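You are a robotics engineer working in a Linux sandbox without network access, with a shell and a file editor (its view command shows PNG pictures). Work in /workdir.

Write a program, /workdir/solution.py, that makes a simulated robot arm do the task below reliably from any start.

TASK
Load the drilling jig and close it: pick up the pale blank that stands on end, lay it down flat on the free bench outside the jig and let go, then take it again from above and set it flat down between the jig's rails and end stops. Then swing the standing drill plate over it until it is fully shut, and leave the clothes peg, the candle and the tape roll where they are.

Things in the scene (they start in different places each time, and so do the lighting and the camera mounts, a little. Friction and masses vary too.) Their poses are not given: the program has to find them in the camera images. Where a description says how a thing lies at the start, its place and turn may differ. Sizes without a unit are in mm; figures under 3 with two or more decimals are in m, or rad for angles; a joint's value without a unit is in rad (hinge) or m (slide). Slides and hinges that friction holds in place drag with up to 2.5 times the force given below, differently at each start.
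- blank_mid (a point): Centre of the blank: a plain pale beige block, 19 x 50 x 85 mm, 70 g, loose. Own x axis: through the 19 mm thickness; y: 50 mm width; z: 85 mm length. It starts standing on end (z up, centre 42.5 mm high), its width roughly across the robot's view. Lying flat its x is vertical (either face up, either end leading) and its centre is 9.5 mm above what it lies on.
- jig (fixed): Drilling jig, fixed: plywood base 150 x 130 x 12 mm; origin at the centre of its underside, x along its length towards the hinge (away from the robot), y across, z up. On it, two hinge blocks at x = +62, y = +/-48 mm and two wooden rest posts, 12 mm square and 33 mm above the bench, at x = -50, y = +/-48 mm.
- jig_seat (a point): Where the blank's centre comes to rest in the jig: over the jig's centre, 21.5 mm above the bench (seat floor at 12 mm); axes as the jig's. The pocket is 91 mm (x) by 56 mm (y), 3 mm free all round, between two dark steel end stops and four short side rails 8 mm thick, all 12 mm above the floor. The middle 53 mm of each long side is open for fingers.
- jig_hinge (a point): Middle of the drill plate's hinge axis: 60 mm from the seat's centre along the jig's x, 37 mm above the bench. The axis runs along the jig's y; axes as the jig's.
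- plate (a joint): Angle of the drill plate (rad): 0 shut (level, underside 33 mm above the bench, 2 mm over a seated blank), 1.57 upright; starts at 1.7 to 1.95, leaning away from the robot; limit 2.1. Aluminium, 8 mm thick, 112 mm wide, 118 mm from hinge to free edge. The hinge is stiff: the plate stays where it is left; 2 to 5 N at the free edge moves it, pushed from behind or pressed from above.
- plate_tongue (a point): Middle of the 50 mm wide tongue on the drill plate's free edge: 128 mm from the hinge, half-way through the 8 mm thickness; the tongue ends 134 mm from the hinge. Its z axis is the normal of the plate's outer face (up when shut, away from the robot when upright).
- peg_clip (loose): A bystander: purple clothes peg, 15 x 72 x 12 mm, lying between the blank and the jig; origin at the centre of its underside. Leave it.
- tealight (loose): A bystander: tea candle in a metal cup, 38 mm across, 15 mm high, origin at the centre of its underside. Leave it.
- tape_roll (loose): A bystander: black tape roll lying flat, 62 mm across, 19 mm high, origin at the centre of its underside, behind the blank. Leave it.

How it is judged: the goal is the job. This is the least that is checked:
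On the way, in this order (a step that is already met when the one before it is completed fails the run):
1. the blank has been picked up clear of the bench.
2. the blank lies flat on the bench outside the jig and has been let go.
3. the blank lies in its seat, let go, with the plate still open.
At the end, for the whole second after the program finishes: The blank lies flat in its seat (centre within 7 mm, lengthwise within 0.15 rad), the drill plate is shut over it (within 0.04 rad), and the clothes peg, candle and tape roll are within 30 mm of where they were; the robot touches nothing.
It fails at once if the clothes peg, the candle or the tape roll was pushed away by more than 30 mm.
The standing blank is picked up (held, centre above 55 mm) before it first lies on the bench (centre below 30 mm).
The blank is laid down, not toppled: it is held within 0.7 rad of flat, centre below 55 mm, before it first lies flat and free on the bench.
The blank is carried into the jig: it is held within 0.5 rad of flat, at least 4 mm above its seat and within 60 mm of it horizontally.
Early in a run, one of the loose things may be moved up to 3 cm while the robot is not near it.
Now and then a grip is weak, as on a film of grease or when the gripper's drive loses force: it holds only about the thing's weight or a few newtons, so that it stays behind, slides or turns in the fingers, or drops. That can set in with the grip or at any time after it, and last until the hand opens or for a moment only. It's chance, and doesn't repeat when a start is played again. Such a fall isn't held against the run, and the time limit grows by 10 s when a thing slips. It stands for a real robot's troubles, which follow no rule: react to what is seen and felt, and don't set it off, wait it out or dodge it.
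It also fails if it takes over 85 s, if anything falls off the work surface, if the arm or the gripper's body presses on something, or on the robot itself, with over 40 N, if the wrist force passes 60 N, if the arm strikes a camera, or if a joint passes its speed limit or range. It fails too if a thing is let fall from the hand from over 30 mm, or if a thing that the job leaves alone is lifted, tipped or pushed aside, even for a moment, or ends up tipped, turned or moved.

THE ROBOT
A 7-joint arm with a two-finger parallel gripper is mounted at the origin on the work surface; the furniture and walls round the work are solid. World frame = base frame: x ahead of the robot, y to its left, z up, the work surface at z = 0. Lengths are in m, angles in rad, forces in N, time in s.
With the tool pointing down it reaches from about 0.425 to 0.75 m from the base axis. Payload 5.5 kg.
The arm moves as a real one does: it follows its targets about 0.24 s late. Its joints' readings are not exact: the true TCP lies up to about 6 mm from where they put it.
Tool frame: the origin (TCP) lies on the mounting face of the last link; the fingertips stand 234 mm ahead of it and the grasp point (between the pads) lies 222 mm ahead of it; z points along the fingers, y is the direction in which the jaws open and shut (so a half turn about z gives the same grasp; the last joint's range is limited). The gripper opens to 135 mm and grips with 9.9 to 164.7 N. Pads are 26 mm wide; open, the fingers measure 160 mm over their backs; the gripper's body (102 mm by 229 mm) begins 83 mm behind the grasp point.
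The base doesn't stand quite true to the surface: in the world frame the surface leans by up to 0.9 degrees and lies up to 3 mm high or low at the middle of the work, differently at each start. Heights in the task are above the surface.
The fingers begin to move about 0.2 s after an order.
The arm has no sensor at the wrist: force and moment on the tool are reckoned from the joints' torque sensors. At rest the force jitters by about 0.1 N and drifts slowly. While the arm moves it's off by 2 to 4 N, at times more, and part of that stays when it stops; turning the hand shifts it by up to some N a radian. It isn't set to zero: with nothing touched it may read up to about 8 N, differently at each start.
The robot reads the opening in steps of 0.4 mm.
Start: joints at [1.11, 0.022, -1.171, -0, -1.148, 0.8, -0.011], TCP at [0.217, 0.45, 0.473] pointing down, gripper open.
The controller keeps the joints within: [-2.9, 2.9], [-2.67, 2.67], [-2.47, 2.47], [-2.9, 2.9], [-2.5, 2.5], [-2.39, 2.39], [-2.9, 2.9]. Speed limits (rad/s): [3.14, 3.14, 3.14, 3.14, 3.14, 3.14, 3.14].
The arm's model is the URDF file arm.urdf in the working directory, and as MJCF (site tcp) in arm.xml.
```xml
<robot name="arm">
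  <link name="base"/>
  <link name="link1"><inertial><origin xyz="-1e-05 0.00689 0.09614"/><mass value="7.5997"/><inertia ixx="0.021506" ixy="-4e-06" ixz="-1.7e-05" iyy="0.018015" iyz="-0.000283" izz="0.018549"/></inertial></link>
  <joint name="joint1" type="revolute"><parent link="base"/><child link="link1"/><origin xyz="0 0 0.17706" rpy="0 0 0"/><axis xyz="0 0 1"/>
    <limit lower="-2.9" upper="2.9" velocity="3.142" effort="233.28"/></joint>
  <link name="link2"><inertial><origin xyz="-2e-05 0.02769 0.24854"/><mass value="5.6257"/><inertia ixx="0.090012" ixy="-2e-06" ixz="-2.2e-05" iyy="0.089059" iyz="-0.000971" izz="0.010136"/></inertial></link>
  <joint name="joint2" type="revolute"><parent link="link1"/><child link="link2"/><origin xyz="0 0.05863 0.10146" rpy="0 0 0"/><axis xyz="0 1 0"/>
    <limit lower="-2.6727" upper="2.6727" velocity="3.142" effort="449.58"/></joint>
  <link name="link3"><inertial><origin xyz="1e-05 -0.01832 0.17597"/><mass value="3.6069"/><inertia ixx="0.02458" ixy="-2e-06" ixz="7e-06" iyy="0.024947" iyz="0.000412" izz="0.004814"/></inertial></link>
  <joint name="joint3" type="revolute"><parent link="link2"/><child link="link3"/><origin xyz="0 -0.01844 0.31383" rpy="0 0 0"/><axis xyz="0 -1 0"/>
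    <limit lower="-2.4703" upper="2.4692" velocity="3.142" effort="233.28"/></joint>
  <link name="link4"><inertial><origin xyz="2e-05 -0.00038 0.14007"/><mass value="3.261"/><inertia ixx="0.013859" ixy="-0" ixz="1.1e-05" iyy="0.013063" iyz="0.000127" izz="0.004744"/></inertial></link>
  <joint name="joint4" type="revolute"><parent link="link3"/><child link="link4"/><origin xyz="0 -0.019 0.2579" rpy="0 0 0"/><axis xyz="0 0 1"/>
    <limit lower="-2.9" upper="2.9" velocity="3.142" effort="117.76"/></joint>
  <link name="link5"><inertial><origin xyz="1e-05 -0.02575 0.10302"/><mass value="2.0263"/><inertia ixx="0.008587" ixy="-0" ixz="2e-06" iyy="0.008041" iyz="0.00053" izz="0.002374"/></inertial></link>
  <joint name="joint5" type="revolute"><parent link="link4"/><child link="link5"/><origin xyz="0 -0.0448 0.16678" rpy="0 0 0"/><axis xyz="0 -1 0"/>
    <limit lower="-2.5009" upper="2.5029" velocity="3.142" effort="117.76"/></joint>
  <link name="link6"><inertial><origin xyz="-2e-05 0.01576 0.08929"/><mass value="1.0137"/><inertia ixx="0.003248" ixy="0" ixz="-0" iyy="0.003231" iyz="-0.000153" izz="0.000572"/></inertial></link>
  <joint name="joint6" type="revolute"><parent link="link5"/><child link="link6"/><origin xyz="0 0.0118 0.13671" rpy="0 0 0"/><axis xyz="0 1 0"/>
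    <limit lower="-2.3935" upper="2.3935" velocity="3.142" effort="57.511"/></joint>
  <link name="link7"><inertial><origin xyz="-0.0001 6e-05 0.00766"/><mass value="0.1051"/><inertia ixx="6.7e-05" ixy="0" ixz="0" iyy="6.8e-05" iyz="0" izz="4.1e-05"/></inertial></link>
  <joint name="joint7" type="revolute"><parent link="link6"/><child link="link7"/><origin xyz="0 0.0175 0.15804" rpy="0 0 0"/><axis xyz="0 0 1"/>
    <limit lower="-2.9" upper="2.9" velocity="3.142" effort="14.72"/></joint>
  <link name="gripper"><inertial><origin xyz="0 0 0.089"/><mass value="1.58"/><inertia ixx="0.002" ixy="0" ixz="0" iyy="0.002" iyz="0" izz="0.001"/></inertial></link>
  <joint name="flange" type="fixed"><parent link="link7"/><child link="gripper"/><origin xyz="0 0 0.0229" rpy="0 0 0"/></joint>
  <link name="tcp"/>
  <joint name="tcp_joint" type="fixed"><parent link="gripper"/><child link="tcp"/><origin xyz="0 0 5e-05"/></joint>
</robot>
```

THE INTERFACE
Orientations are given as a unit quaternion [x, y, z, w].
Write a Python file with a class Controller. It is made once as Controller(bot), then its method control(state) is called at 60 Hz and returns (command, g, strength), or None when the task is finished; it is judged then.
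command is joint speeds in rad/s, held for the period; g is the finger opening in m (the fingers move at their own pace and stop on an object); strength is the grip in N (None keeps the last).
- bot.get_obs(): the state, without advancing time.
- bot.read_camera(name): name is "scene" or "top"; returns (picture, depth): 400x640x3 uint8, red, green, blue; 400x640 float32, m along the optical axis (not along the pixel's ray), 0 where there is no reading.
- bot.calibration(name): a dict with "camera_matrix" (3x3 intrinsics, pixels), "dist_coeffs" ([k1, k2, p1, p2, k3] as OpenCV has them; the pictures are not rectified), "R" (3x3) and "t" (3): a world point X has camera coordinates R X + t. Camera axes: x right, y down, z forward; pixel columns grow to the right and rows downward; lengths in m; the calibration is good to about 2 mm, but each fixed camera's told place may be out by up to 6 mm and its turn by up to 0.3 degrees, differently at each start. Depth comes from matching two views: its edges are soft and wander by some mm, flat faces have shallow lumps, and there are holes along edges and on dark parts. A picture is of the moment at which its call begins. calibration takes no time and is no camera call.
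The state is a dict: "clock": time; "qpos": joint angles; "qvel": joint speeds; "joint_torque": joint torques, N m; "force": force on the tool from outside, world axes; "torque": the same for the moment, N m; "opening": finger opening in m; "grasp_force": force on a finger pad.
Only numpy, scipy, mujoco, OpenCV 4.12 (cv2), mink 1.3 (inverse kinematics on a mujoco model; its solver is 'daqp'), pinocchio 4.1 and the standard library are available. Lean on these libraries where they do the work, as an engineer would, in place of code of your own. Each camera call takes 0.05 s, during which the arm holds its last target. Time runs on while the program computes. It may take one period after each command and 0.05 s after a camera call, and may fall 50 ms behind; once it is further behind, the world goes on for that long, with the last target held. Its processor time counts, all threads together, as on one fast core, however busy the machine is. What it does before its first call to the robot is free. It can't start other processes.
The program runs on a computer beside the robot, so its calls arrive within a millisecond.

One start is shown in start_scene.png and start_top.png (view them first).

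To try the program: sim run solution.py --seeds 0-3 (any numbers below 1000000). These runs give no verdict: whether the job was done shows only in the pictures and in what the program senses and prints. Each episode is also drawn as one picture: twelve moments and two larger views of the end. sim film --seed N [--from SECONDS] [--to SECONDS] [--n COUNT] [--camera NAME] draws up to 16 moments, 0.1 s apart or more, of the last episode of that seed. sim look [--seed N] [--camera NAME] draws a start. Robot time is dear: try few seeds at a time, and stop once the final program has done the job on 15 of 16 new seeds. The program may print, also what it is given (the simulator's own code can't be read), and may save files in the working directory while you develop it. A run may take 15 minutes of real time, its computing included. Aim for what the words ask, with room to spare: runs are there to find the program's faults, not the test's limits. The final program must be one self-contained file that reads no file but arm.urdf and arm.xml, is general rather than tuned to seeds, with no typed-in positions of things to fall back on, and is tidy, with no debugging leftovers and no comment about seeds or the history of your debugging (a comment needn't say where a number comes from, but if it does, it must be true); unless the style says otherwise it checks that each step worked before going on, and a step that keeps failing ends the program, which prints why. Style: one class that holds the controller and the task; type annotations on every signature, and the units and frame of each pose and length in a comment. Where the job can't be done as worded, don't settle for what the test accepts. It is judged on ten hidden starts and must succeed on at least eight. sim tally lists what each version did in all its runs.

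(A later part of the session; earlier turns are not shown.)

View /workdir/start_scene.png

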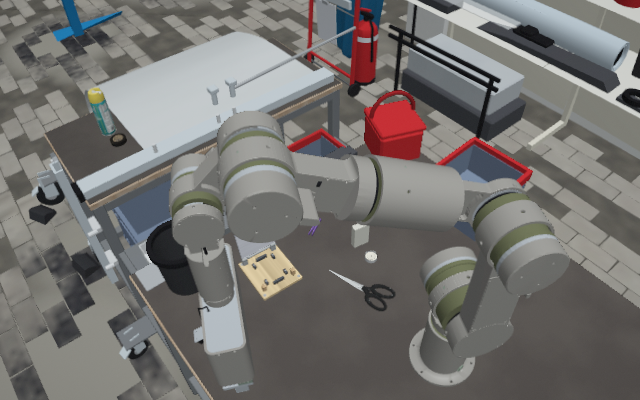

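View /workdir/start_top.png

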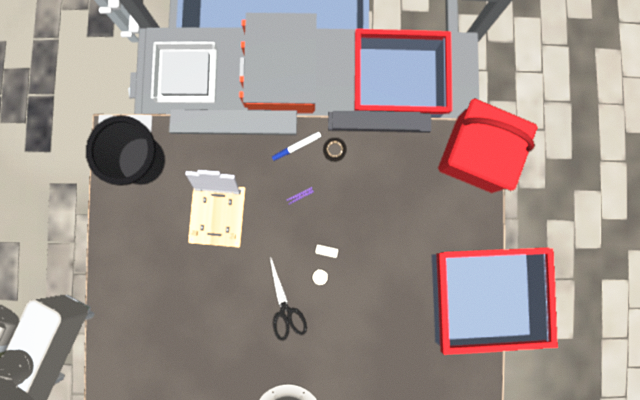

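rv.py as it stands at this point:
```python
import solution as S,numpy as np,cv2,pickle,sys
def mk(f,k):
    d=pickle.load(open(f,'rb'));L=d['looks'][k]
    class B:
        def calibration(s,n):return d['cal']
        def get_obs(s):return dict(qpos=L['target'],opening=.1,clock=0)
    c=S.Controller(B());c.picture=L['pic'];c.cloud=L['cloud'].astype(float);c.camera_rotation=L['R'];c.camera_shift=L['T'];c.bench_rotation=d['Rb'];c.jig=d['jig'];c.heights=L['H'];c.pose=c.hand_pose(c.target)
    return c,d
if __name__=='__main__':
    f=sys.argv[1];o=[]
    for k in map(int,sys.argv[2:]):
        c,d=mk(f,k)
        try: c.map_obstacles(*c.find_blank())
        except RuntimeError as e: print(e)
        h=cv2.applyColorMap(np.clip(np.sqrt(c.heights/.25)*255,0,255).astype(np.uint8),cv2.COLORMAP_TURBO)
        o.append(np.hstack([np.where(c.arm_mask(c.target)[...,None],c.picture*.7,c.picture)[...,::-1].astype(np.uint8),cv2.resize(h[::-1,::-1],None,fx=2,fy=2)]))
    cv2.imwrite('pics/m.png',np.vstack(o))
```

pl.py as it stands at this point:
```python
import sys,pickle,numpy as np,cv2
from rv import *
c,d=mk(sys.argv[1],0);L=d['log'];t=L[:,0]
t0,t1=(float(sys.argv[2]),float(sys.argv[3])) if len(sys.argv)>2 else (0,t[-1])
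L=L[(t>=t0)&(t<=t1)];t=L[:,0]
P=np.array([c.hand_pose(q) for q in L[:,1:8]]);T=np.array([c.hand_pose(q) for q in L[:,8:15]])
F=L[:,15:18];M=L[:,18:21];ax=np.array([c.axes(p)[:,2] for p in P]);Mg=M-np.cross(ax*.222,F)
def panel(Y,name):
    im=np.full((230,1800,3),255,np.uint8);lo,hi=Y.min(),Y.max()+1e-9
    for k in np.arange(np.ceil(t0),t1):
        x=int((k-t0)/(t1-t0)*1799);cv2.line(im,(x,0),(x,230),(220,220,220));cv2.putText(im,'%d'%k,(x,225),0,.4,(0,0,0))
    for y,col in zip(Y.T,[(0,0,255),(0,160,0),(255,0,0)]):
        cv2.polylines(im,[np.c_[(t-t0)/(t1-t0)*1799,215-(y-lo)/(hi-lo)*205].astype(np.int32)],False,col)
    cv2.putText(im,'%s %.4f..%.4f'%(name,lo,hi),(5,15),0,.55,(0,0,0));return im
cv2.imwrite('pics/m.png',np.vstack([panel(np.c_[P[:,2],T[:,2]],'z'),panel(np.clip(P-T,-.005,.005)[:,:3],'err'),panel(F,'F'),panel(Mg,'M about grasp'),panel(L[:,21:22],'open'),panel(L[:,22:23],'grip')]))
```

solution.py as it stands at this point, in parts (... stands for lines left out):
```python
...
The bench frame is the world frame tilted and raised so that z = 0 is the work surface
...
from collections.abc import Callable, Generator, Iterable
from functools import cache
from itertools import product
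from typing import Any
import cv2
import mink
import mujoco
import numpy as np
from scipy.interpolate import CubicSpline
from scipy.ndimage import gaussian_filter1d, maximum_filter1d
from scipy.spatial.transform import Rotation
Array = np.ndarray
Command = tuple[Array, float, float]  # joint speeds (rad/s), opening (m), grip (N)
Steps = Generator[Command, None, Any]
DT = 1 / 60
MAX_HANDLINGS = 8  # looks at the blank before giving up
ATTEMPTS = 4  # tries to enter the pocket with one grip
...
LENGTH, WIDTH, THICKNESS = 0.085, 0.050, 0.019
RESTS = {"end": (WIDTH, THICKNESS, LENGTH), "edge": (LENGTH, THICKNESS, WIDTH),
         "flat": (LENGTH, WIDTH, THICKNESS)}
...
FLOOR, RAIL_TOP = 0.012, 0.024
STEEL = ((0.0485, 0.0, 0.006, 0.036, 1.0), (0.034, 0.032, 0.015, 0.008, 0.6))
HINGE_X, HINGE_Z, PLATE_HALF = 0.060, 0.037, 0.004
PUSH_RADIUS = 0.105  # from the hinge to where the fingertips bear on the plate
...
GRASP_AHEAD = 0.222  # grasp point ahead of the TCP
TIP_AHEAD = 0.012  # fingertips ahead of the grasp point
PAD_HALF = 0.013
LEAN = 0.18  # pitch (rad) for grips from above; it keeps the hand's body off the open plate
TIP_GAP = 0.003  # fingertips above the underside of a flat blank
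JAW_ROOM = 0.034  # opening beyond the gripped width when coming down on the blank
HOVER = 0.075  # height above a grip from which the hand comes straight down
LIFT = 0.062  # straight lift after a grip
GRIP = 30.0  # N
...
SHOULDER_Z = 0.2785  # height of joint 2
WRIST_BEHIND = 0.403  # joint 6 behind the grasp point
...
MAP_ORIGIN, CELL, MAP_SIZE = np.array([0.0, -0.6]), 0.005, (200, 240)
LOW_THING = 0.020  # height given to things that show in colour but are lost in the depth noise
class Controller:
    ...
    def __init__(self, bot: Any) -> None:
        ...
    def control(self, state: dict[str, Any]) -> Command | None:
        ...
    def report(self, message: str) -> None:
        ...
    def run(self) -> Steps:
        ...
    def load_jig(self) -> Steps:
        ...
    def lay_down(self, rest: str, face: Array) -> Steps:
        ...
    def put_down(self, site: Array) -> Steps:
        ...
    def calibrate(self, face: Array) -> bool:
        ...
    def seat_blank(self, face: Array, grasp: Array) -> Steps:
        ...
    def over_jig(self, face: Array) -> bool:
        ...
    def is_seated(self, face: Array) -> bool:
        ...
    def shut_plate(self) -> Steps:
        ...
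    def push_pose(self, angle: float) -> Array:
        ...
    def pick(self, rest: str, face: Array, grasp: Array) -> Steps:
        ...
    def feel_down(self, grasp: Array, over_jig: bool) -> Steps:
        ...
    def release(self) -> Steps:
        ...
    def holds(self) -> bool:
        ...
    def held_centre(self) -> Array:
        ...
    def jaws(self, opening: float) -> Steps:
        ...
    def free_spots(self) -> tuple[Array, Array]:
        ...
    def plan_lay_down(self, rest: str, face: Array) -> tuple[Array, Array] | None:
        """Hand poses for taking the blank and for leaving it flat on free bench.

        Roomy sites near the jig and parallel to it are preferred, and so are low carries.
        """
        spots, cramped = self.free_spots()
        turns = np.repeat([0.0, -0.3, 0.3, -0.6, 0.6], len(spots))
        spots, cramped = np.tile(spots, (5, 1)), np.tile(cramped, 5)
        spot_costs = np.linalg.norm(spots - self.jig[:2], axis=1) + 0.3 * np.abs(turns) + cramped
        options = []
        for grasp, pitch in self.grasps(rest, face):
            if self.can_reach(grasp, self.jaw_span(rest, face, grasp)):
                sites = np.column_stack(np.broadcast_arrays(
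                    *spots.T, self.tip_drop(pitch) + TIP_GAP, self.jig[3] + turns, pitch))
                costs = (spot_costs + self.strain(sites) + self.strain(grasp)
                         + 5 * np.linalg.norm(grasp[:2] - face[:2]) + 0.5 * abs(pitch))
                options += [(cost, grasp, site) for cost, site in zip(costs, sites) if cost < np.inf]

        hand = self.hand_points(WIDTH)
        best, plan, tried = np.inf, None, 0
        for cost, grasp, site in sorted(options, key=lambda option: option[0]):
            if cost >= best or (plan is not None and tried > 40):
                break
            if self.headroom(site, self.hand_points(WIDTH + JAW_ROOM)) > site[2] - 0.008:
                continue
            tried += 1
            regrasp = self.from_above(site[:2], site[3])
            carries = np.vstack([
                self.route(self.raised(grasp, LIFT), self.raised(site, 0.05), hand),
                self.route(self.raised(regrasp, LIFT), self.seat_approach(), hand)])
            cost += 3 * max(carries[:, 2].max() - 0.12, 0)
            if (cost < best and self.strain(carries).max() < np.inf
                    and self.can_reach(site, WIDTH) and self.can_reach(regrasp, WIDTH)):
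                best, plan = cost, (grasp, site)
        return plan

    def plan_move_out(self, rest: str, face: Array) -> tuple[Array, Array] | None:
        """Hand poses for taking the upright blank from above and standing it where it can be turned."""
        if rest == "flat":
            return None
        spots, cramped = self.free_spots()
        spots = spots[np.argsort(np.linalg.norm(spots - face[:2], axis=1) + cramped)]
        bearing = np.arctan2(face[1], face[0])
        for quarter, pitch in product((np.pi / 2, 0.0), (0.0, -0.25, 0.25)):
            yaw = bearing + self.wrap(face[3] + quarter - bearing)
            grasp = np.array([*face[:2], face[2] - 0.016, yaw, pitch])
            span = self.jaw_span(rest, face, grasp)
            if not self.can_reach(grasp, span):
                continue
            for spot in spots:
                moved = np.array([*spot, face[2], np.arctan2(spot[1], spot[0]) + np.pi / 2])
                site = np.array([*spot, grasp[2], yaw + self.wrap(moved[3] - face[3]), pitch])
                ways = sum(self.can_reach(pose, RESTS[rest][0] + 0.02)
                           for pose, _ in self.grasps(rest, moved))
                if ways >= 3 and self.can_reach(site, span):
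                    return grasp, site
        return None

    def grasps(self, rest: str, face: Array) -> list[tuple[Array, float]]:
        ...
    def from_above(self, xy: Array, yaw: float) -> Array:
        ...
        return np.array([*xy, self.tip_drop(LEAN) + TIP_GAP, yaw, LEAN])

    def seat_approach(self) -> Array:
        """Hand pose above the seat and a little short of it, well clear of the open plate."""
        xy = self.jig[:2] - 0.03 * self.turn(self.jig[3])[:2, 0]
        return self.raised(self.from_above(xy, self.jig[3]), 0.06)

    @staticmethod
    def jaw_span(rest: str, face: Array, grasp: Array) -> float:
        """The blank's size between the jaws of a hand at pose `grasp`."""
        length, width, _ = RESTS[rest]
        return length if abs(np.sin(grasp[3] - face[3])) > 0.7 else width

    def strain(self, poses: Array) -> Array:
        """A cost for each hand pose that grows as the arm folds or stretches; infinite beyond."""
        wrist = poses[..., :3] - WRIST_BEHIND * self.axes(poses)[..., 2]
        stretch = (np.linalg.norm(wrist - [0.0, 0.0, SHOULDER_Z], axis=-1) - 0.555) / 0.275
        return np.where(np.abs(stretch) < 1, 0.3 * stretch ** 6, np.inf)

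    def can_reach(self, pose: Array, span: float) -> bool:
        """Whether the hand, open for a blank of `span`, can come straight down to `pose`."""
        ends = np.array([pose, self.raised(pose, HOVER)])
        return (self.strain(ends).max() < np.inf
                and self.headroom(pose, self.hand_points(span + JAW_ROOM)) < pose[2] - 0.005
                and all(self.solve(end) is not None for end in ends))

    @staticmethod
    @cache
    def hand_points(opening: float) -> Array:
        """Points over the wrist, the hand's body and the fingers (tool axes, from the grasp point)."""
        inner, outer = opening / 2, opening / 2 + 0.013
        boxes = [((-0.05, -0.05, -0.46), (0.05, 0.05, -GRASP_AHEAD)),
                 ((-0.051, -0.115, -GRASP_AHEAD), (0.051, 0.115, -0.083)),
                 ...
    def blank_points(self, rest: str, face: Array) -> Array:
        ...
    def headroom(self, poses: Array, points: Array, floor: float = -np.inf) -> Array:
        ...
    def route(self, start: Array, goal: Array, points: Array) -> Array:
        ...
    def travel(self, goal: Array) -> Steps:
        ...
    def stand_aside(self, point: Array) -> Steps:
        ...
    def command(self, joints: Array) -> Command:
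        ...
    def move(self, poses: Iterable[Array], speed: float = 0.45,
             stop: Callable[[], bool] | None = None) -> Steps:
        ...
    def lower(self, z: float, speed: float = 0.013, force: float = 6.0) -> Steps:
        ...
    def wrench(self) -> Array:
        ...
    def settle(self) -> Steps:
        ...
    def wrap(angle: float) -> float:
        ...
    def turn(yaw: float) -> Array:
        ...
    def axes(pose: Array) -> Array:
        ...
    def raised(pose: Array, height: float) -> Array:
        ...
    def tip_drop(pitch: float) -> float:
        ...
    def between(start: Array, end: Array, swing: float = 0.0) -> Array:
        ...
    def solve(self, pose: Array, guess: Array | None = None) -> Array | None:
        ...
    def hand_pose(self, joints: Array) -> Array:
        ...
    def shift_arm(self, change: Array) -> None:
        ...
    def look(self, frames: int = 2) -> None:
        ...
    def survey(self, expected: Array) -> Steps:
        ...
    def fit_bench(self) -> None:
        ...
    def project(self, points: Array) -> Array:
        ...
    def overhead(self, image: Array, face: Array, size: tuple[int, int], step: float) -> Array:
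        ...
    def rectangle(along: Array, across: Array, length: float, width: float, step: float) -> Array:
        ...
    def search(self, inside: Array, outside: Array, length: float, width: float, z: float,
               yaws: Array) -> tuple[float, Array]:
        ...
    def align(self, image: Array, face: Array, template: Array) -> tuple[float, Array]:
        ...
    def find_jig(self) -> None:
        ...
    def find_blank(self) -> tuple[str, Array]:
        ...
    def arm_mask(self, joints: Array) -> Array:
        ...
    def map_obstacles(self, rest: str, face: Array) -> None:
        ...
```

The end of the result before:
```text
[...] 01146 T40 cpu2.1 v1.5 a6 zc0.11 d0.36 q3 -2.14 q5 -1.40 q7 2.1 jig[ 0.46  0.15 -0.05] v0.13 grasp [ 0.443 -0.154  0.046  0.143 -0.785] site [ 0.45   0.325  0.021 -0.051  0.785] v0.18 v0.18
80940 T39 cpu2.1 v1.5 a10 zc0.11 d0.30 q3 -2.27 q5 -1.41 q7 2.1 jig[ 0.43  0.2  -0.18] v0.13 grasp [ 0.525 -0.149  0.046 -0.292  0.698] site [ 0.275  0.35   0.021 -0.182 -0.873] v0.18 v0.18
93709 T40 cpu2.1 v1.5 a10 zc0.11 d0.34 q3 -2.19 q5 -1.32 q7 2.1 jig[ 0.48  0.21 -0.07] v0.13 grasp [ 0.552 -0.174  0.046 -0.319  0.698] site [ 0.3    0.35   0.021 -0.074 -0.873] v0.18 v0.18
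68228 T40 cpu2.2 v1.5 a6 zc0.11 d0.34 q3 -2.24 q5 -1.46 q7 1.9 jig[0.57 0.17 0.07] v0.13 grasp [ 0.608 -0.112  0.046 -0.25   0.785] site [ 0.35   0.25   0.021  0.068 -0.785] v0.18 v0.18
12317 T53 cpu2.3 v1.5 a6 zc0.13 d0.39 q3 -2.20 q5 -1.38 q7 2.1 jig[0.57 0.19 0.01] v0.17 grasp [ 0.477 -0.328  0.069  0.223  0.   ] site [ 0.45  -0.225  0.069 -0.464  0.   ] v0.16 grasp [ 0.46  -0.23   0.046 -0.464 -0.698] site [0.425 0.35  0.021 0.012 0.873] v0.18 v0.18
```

```bash
cd /workdir; python3 - <<'E'
s=open('solution.py').read()
def rep(a,b):
    global s
    assert s.count(a)==1,a
    s=s.replace(a,b)
def block(a,b,new):
    global s
    i=s.index(a);j=s.index(b,i);s=s[:i]+new+s[j:]
rep("- 0.555) / 0.275","- 0.57) / 0.26")
block("    def can_reach(","    @staticmethod\n    @cache",'''    def can_reach(self, pose: Array, span: float, slack: float = 0.0) -> bool:
        """Whether the hand, open for `span`, can come down at `pose` and `slack` to each side."""
        ends = np.array([pose, self.raised(pose, HOVER)])
        around = pose + slack * np.vstack([np.zeros(5), np.eye(2, 5), -np.eye(2, 5)])
        return (self.strain(ends).max() < np.inf
                and self.headroom(around, self.hand_points(span + JAW_ROOM)).max() < pose[2] - 0.005
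                and all(self.solve(end) is not None for end in ends))

''')
rep("self.can_reach(regrasp, WIDTH)","self.can_reach(regrasp, WIDTH, 0.015)")
rep("self.can_reach(pose, RESTS[rest][0] + 0.02)","self.can_reach(pose, RESTS[rest][0], 0.015)")
open('solution.py','w').write(s)
E
OMP_NUM_THREADS=1 OPENBLAS_NUM_THREADS=1 python3 off2.py | cut -c1-75; cat solution.py devtail.py > dev.py; sim run dev.py --seeds 1-4 | grep -v scores
```

```text
71844 T40 cpu2.2 v1.5 a7 zc0.11 d0.38 q3 -2.09 q5 -1.32 q7 2.1 jig[0.52 0.0
72330 T40 cpu2.2 v1.5 a5 zc0.11 d0.41 q3 -2.11 q5 -1.29 q7 2.2 jig[0.57 0.2
72950 T39 cpu2.2 v1.5 a10 zc0.11 d0.43 q3 -2.02 q5 -1.35 q7 2.1 jig[ 0.53  
73727 T41 cpu2.2 v1.5 a5 zc0.11 d0.30 q3 -2.21 q5 -1.47 q7 2.0 jig[ 0.55  0
57919 T40 cpu2.1 v1.5 a7 zc0.11 d0.38 q3 -2.09 q5 -1.32 q7 2.1 jig[0.52 0.0
79707 T39 cpu2.1 v1.5 a10 zc0.11 d0.43 q3 -2.02 q5 -1.35 q7 2.1 jig[ 0.53  
89427 T39 cpu2.1 v1.5 a7 zc0.12 d0.36 q3 -2.10 q5 -1.46 q7 2.2 jig[ 0.4   0
42324 T51 cpu2.2 v1.5 a7 zc0.13 d0.39 q3 -2.05 q5 -1.39 q7 2.1 jig[ 0.45  0
13333 T42 cpu2.1 v1.5 a9 zc0.11 d0.29 q3 -2.27 q5 -1.47 q7 2.0 jig[ 0.5  0.
49958 T52 cpu2.3 v1.5 a9 zc0.13 d0.41 q3 -2.13 q5 -1.38 q7 2.0 jig[ 0.48  0
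24558 T40 cpu2.1 v1.6 a6 zc0.11 d0.41 q3 -2.01 q5 -1.41 q7 2.2 jig[0.47 0.2
99864 T41 cpu2.1 v1.5 a11 zc0.11 d0.35 q3 -2.14 q5 -1.44 q7 1.9 jig[0.51 0.
68941 T39 cpu2.1 v1.5 a11 zc0.12 d0.36 q3 -2.12 q5 -1.45 q7 2.3 jig[ 0.42  
24934 T39 cpu2.2 v1.5 a9 zc0.12 d0.37 q3 -1.98 q5 -1.44 q7 2.4 jig[ 0.37  0
70874 T39 cpu2.1 v1.5 a5 zc0.12 d0.43 q3 -1.98 q5 -1.39 q7 1.9 jig[ 0.48  0
10598 T39 cpu2.1 v1.5 a5 zc0.11 d0.42 q3 -2.05 q5 -1.42 q7 1.9 jig[ 0.57  0
70135 T52 cpu2.2 v1.5 a5 zc0.13 d0.37 q3 -1.99 q5 -1.47 q7 2.0 jig[0.43 0.2
40329 T39 cpu2.1 v1.5 a6 zc0.13 d0.43 q3 -2.05 q5 -1.33 q7 2.1 jig[ 0.54  0
97043 T39 cpu2.1 v1.5 a9 zc0.11 d0.35 q3 -2.16 q5 -1.47 q7 2.4 jig[ 0.44  0
79162 T41 cpu2.2 v1.5 a5 zc0.11 d0.36 q3 -2.20 q5 -1.34 q7 2.2 jig[ 0.52  0
13296 T39 cpu2.1 v1.5 a5 zc0.11 d0.42 q3 -1.99 q5 -1.42 q7 2.0 jig[ 0.52  0
66729 T38 cpu2.1 v1.5 a6 zc0.13 d0.43 q3 -1.96 q5 -1.29 q7 2.1 jig[ 0.53  0
77445 T39 cpu2.1 v1.5 a5 zc0.12 d0.41 q3 -2.14 q5 -1.46 q7 1.9 jig[0.51 0.1
34776 T41 cpu2.1 v1.5 a9 zc0.11 d0.32 q3 -2.25 q5 -1.46 q7 1.9 jig[ 0.51  0
96314 T40 cpu2.1 v1.5 a7 zc0.11 d0.40 q3 -2.05 q5 -1.30 q7 2.0 jig[0.56 0.1
25095 T43 cpu2.2 v1.5 a12 zc0.11 d0.40 q3 -1.98 q5 -1.47 q7 1.9 jig[ 0.56  
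16920 T40 cpu2.2 v1.5 a7 zc0.13 d0.38 q3 -2.13 q5 -1.34 q7 2.2 jig[0.51 0.1
83012 T39 cpu2.2 v1.5 a5 zc0.12 d0.42 q3 -1.99 q5 -1.38 q7 2.1 jig[ 0.47  0
97356 T40 cpu2.2 v1.5 a5 zc0.11 d0.41 q3 -2.04 q5 -1.46 q7 1.9 jig[0.52 0.0
01146 T40 cpu2.2 v1.5 a6 zc0.11 d0.38 q3 -2.08 q5 -1.40 q7 2.1 jig[ 0.46  0
80940 T41 cpu2.2 v1.5 a10 zc0.11 d0.33 q3 -2.19 q5 -1.41 q7 2.1 jig[ 0.43  
93709 T40 cpu2.1 v1.5 a10 zc0.11 d0.34 q3 -2.19 q5 -1.32 q7 2.1 jig[ 0.48  
68228 T40 cpu2.2 v1.5 a6 zc0.11 d0.34 q3 -2.24 q5 -1.46 q7 1.9 jig[0.57 0.1
12317 T53 cpu2.3 v1.5 a5 zc0.13 d0.40 q3 -2.14 q5 -1.39 q7 1.9 jig[0.57 0.1
seed 1: ran (55.47 s, 3.45 s of it while the program computed)
  peaks (forces smoothed over 0.04 s; joint_speed as a share of its limit): {'wrist_N': 26.26, 'joint_speed': 0.47}
  printed:
      0.1 s  jig [0.5735 0.2147 0.012  0.2272] match 0.97
      4.2 s  blank seen: end at [ 0.5175 -0.2156  0.085   1.0784]
      4.2 s  grasp [ 0.527 -0.221  0.046 -0.492 -0.611] site [ 0.4    0.325  0.021 -0.073  0.96 ]
     10.0 s  gripped 0.0500 30.0
     18.6 s  touch True -0.0043 True
     21.4 s  blank seen: flat at [ 0.4067  0.3327  0.019  -0.0589]
     21.4 s  miss -0.0013 -0.0072 askew 0.014
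     26.9 s  feel 0.0007
     27.8 s  gripped 0.0497 41.9
     32.6 s  seat touch [-0.02741426  0.01115264] 0.0131 True
     32.6 s  the blank landed short of the floor; shifting away from the contact
     34.7 s  seat touch [0.02602265 0.01098984] 0.0128 True
     34.7 s  the blank landed short of the floor; shifting away from the contact
     37.7 s  seat touch [-0.03237417 -0.03021385] 0.0015 True
     41.4 s  blank seen: flat at [0.574  0.2173 0.031  0.2263]
     41.4 s  in jig frame [0.0011 0.0024]
     51.3 s  plate touch [-0.02114568 -0.01594839] 0.0008
     54.1 s  plate seen 0.0393
     54.1 s  done: the blank is seated and the plate is shut
    /workdir/data/r_20516288.pkl
seed 2: ran (49.49 s, 3.67 s of it while the program computed)
  peaks (forces smoothed over 0.04 s; joint_speed as a share of its limit): {'wrist_N': 24.12, 'joint_speed': 0.47}
  printed:
      0.0 s  jig [ 0.5311  0.217   0.012  -0.1591] match 0.96
      4.5 s  blank seen: end at [ 0.5281 -0.1704  0.085   0.9849]
      4.5 s  grasp [ 0.537 -0.176  0.046 -0.586 -0.611] site [ 0.35   0.275  0.021 -0.459  0.96 ]
     10.1 s  gripped 0.0497 30.0
     18.0 s  touch True 0.0014 True
     20.8 s  blank seen: flat at [0.3559 0.2742 0.019  2.673 ]
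     20.8 s  miss -0.0011 -0.0015 askew -0.008
     26.2 s  feel 0.0010
     27.1 s  gripped 0.0497 37.4
     32.6 s  seat touch [-0.00484211 -0.01020237] 0.0005 True
     36.0 s  blank seen: flat at [0.5309 0.22   0.031  2.9897]
     36.0 s  in jig frame [-0.0007  0.0029]
     45.6 s  plate touch [-0.01984597 -0.00263161] 0.0001
     48.0 s  plate seen 0.0386
     48.0 s  done: the blank is seated and the plate is shut
    /workdir/data/r_20498439.pkl
seed 3: ran (58.23 s, 3.8 s of it while the program computed)
  peaks (forces smoothed over 0.04 s; joint_speed as a share of its limit): {'wrist_N': 27.43, 'joint_speed': 0.47}
  printed:
      0.0 s  jig [0.5235 0.0898 0.012  0.0645] match 0.97
      4.4 s  blank seen: end at [ 0.5028 -0.1451  0.085   1.3175]
      4.4 s  grasp [ 0.513 -0.148  0.046 -0.253 -0.611] site [ 0.475  0.275  0.021 -0.236  0.96 ]
     10.2 s  gripped 0.0497 30.0
     18.4 s  touch True -0.0014 True
     21.3 s  blank seen: flat at [0.4796 0.2677 0.019  2.9085]
     21.3 s  miss -0.0011 0.0072 askew 0.002
     26.8 s  feel 0.0008
     27.7 s  gripped 0.0497 32.6
     32.5 s  seat touch [0.05590657 0.03691373] 0.0111 True
     32.5 s  the blank landed short of the floor; shifting away from the contact
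     34.6 s  seat touch [-0.00694928 -0.02060519] 0.0107 True
     34.6 s  the blank landed short of the floor; shifting away from the contact
     36.8 s  seat touch [0.00053587 0.02219737] 0.0112 True
     36.8 s  the blank landed short of the floor; shifting away from the contact
     39.9 s  seat touch [ 0.01057685 -0.01250252] -0.0006 True
     43.7 s  blank seen: flat at [0.5228 0.0926 0.031  0.0766]
     43.7 s  in jig frame [-0.0004  0.0028]
     54.0 s  plate touch [-0.01879282 -0.0007866 ] -0.0015
     56.8 s  plate seen 0.0380
     56.8 s  done: the blank is seated and the plate is shut
    /workdir/data/r_20507915.pkl
seed 4: ran (50.43 s, 3.96 s of it while the program computed)
  peaks (forces smoothed over 0.04 s; joint_speed as a share of its limit): {'wrist_N': 25.82, 'joint_speed': 0.47}
  printed:
      0.0 s  jig [ 0.4477  0.166   0.012  -0.1686] match 0.96
      4.2 s  blank seen: end at [ 0.4977 -0.0558  0.085   1.7649]
      4.2 s  grasp [ 0.509 -0.054  0.046  0.194 -0.698] site [ 0.45   0.35   0.021 -0.169  0.873]
     10.2 s  gripped 0.0497 30.0
     18.6 s  touch True 0.0006 True
     21.5 s  blank seen: flat at [0.4462 0.3545 0.019  2.9632]
     21.5 s  miss 0.0095 -0.0028 askew -0.010
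     26.6 s  feel 0.0050
     27.5 s  gripped 0.0497 31.8
     33.2 s  seat touch [-0.0007202  -0.01145718] -0.0004 True
     36.6 s  blank seen: flat at [0.4474 0.1693 0.031  2.981 ]
     36.6 s  in jig frame [-0.0009  0.0032]
     46.5 s  plate touch [-0.02423378 -0.00342312] -0.0009
     49.0 s  plate seen 0.0389
     49.0 s  done: the blank is seated and the plate is shut
    /workdir/data/r_20503298.pkl
seed 1 drawn, picture: /workdir/pics/film_49_1.png
seed 2 drawn, picture: /workdir/pics/film_49_2.png
seed 3 drawn, picture: /workdir/pics/film_49_3.png
seed 4 drawn, picture: /workdir/pics/film_49_4.png
4 run
```

```bash
cd /workdir; cat > an4.py <<'E'
from rv import *
o=[]
for f in sys.argv[1:]:
    c,d=mk(f,2);c.report=lambda m:None
    r,face=c.find_blank()
    v=c.overhead(c.picture,face,(480,400),.00025).astype(np.uint8)[...,::-1].copy()
    print(f,face.round(4),c.overhead(c.picture[...,2],face,(30,71),.001).mean(0).round()[np.r_[2:16,55:69]])
    cv2.rectangle(v,(100,70),(300,410),(0,0,255))
    c3,_=mk(f,3);w=c3.overhead(c3.picture,c.jig+[0,0,.019,0],(480,400),.00025).astype(np.uint8)[...,::-1].copy();cv2.rectangle(w,(100,70),(300,410),(0,0,255))
    o.append(np.vstack([v,w]))
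    L=d['log'];t=L[:,0];Fz=L[:,17];k=np.flatnonzero((Fz[12:]-Fz[:-12]>5)[1:]&~(Fz[12:]-Fz[:-12]>5)[:-1])+8
    for i in k:
        p,q=c.hand_pose(L[i,1:8]),c.hand_pose(L[i,8:15]);print('  t%.1f'%t[i],'meas-target',((p-q)[:3]@c.turn(p[3])*1000).round(1),(p-q)[3:].round(3),L[i,1:8].round(2))
cv2.imwrite('pics/m.png',np.hstack(o))
E
python3 an4.py data/r_20516288.pkl data/r_20498439.pkl data/r_20507915.pkl data/r_20503298.pkl data/r_19648387.pkl
```

View /workdir/pics/m.png

View /workdir/pics/film_49_1.png

```text
data/r_20516288.pkl [ 0.4067  0.3327  0.019  -0.0589] [ 97.  98. 104. 111. 126. 148. 173. 200. 228. 244. 250. 254. 255. 254.
 254. 255. 255. 253. 247. 224. 196. 163. 133. 107. 100.  96.  96.  97.]
  t18.3 meas-target [-0.1  0.6  3.5] [ 0. -0.] [ 1.64  0.06 -2.19 -0.99 -1.29 -0.    2.21]
  t26.6 meas-target [0.4 0.4 3.8] [0.    0.001] [ 0.79  0.03 -1.66 -0.13 -1.14  0.2   0.87]
  t32.3 meas-target [2.  0.2 5.4] [0.    0.004] [ 0.35  0.17 -1.47 -0.01 -1.    0.33  0.13]
  t34.4 meas-target [2.1 0.7 7.6] [0.    0.006] [ 0.35  0.18 -1.46 -0.01 -1.    0.33  0.12]
  t37.4 meas-target [ 0.1 -0.1  3.7] [-0.001  0.   ] [ 0.35  0.18 -1.48 -0.01 -1.01  0.31  0.12]
  t46.8 meas-target [17.   0.1  1.4] [-0.     0.005] [ 0.33  0.38 -1.05 -0.01 -0.73  0.81  0.1 ]
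  t51.0 meas-target [-0.1 -0.4  3.7] [-0.  0.] [ 0.36  0.08 -1.53 -0.02 -1.07  0.3   0.13]
data/r_20498439.pkl [0.3559 0.2742 0.019  2.673 ] [101.  99.  98. 101. 112. 136. 173. 211. 239. 252. 255. 255. 255. 255.
 255. 255. 255. 255. 252. 241. 213. 174. 138. 113. 103. 101. 102. 104.]
  t17.6 meas-target [-0.2  0.5  3.4] [ 0.001 -0.   ] [ 1.65  0.27 -1.9  -0.79 -1.35  0.24  2.36]
  t18.3 meas-target [ 0.1 -0.3 -0.6] [-0.001  0.   ] [ 1.65  0.27 -1.9  -0.79 -1.35  0.24  2.37]
  t25.9 meas-target [0.4 0.4 3.7] [-0.001  0.   ] [ 0.84 -0.12 -1.8  -0.17 -1.24  0.16  1.34]
  t32.3 meas-target [0.3 0.5 3.7] [-0.     0.001] [ 0.46  0.1  -1.57 -0.1  -1.07  0.25  0.64]
  t40.9 meas-target [14.   2.   0.6] [ 0.001 -0.   ] [ 0.35  0.25 -1.17 -0.07 -0.85  0.7   0.5 ]
  t45.2 meas-target [-0.4 -0.3  3.6] [-0.    -0.001] [ 0.51  0.   -1.6  -0.1  -1.12  0.26  0.68]
data/r_20507915.pkl [0.4796 0.2677 0.019  2.9085] [103. 102. 101. 102. 112. 134. 166. 202. 232. 249. 254. 255. 255. 255.
 255. 255. 255. 254. 248. 232. 204. 171. 142. 121. 111. 106. 106. 107.]
  t18.1 meas-target [-0.3  0.8  3.5] [ 0.001 -0.   ] [ 1.43  0.15 -2.12 -1.05 -1.25  0.01  2.22]
  t26.5 meas-target [0.4 0.4 3.8] [0.    0.001] [ 0.65  0.1  -1.6  -0.15 -1.09  0.23  0.91]
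  t32.2 meas-target [1.3 0.2 4.6] [0.    0.003] [ 0.2  -0.05 -1.69 -0.03 -1.14  0.17  0.14]
  t34.4 meas-target [-0.4  0.4  4.8] [ 0. -0.] [ 0.19 -0.05 -1.69 -0.02 -1.15  0.16  0.13]
  t36.5 meas-target [0.7 0.2 5.1] [-0.     0.002] [ 0.2  -0.05 -1.69 -0.03 -1.14  0.17  0.14]
  t39.6 meas-target [0.6 0.3 3.7] [0.001 0.001] [ 0.19 -0.04 -1.71 -0.03 -1.14  0.14  0.13]
  t53.6 meas-target [-0.4 -0.3  3.5] [-0.    -0.001] [ 0.21 -0.15 -1.75 -0.03 -1.2   0.16  0.15]
data/r_20503298.pkl [0.4462 0.3545 0.019  2.9632] [ 91.  90.  88.  91. 105. 133. 172. 211. 240. 252. 255. 255. 255. 255.
 255. 255. 255. 255. 252. 240. 214. 176. 140. 111.  95.  89.  88.  88.]
  t18.3 meas-target [-0.   0.6  3.6] [ 0. -0.] [ 1.43  0.16 -1.97 -0.93 -1.2   0.04  2.02]
  t26.3 meas-target [0.7 0.1 3.8] [-0.001  0.001] [ 0.78  0.17 -1.51 -0.14 -1.05  0.31  0.98]
  t32.9 meas-target [0.3 0.6 3.7] [-0.     0.001] [ 0.44 -0.12 -1.77 -0.1  -1.21  0.15  0.63]
  t41.7 meas-target [13.9  1.9  0.6] [0.001 0.   ] [ 0.31  0.06 -1.35 -0.08 -1.03  0.55  0.47]
  t46.2 meas-target [-0.5 -0.1  3.5] [ 0.    -0.001] [ 0.49 -0.23 -1.79 -0.11 -1.26  0.18  0.67]
data/r_19648387.pkl [0.3726 0.2136 0.019  2.9376] [104. 102. 103. 108. 119. 141. 173. 207. 233. 249. 254. 255. 255. 255.
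 255. 255. 255. 254. 249. 235. 207. 172. 142. 120. 107. 103. 103. 103.]
  t12.5 meas-target [ 0.9 -0.3  3.2] [-0.001  0.001] [ 0.15  0.8  -0.98  0.33 -0.97  1.21  0.41]
  t19.3 meas-target [0.5 0.3 3.5] [-0.     0.001] [ 0.66 -0.3  -1.95 -0.13 -1.16  0.21  0.88]
  t20.3 meas-target [ 1.1  1.  -2.1] [-0.     0.002] [ 0.66 -0.3  -1.95 -0.13 -1.16  0.2   0.88]
  t25.9 meas-target [0.2 0.8 3.5] [-0.  0.] [ 0.35  0.08 -1.59 -0.09 -0.99  0.33  0.57]
  t32.0 meas-target [17.  -0.8  0.2] [-0.001  0.   ] [ 0.24  0.29 -1.13 -0.07 -0.83  0.73  0.44]
  t36.0 meas-target [-0.2  0.1  3.4] [ 0. -0.] [ 0.39 -0.03 -1.63 -0.09 -1.04  0.35  0.6 ]
```

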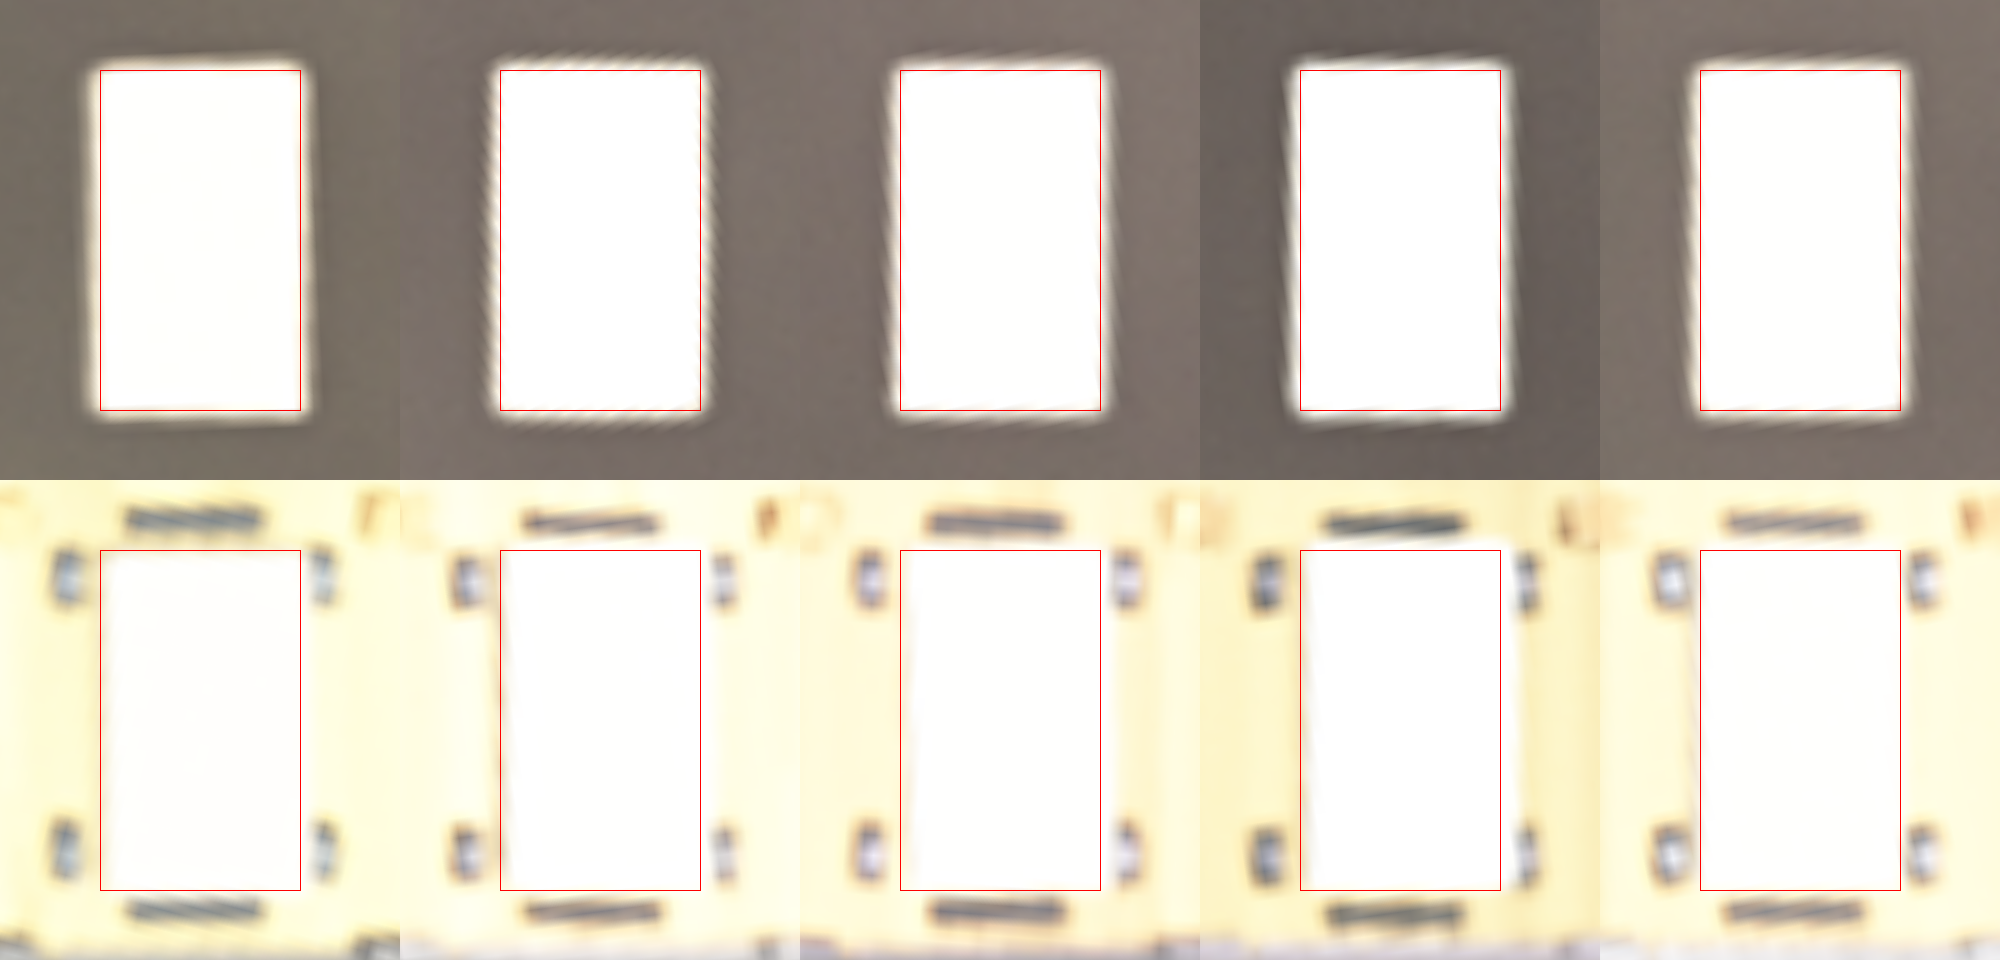

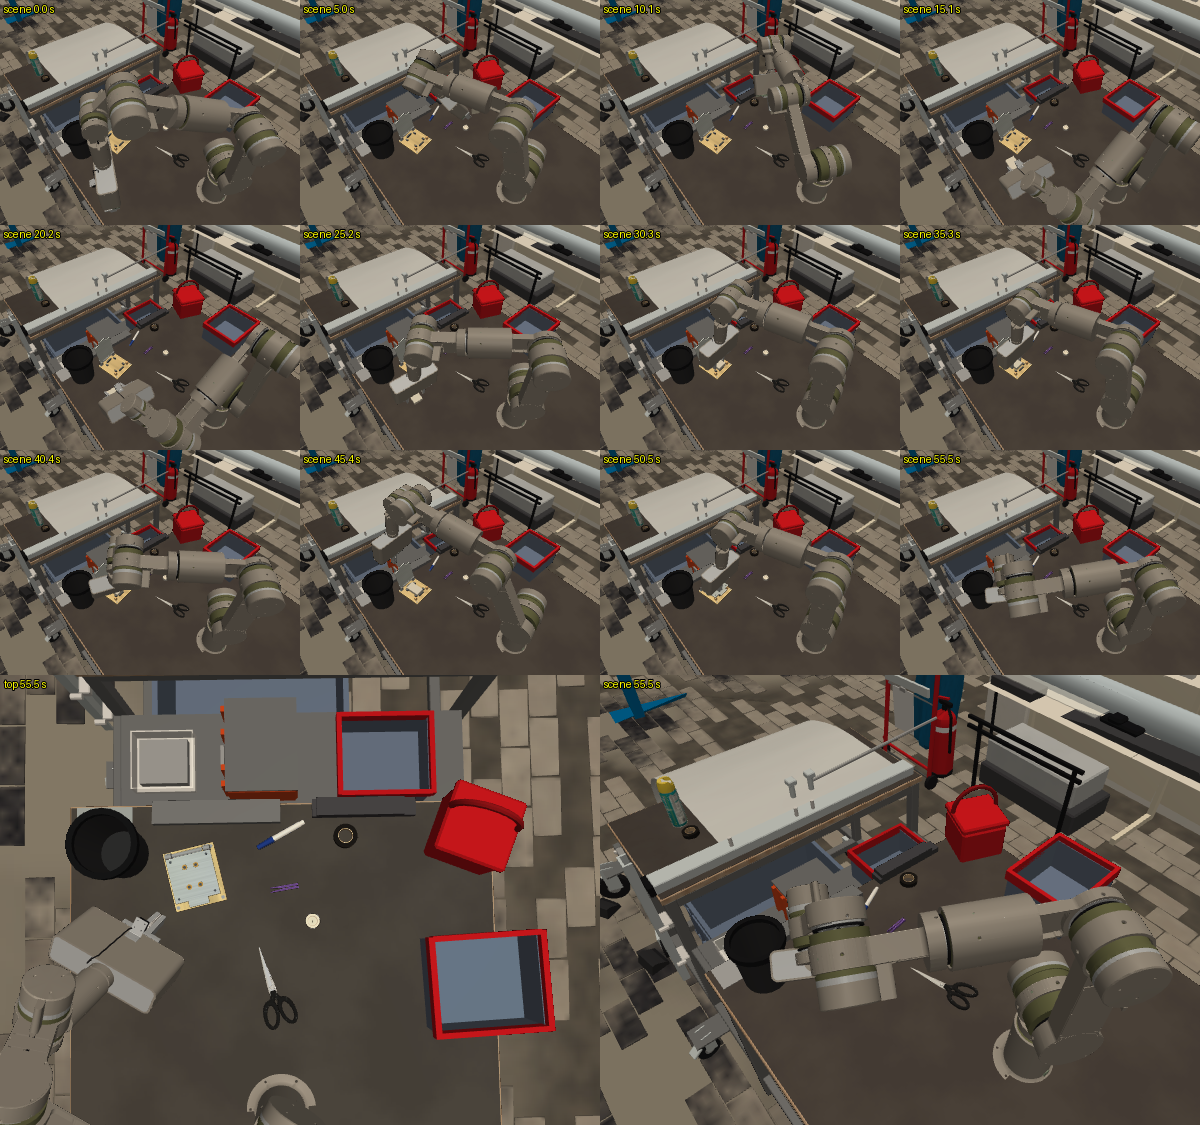

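```bash
cd /workdir; python3 pl.py data/r_20507915.pkl 25 41; python3 - <<'E'
import pickle,numpy as np
np.set_printoptions(suppress=True,linewidth=200)
for f,t in(('20507915',27.7),('20498439',27.1),('20503298',27.5),('20503298',10.2)):
    L=pickle.load(open(f'data/r_{f}.pkl','rb'))['log'];m=(L[:,0]>t-.45)&(L[:,0]<t-.1);print((L[m,21]*1000).round(1));print(L[m,22].round(2))
E
```

View /workdir/pics/m.png

```text
[83.9 83.9 83.9 83.2 81.7 79.5 77.3 74.3 71.4 68.4 65.5 62.2 58.9 55.6 52.3 49.7 49.7 49.7 49.7 49.7]
[ 7.35  7.35  7.35  5.5   4.08  4.06  3.21  3.09  2.83  2.79  2.69  2.54  2.45  2.32  2.32 34.39 33.11 33.18 32.83 32.57]
[83.9 83.9 83.9 83.2 81.7 79.9 77.3 74.3 71.8 68.4 65.5 62.2 58.9 55.6 52.3 49.7 49.7 49.7 49.7 49.7 49.7]
[ 8.63  8.63  8.63  7.08  4.83  4.08  3.82  3.88  3.83  3.9   3.87  3.9   3.9   3.92  4.89 39.68 37.21 37.3  37.36 37.36 37.35]
[83.9 83.9 83.9 83.9 83.2 81.7 79.5 77.3 74.3 71.4 68.4 65.5 62.2 58.9 55.6 52.3 49.7 49.7 49.7 49.7 49.7]
[ 7.16  7.16  7.16  7.16  5.32  3.68  3.28  2.65  2.3   2.26  2.28  2.26  2.23  2.23  3.29  2.52 34.64 32.53 31.87 31.82 31.83]
[83.9 83.9 83.2 81.7 79.5 77.3 74.3 71.4 68.4 65.5 62.2 58.9 55.6 52.3 49.7 49.7 49.7 49.7 49.7 49.7 49.7]
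[ 0.    0.    0.    0.    0.    0.    0.    0.    0.    0.    0.05  0.07  0.06  0.06 30.33 29.97 29.96 29.97 29.97 29.96 29.96]
```

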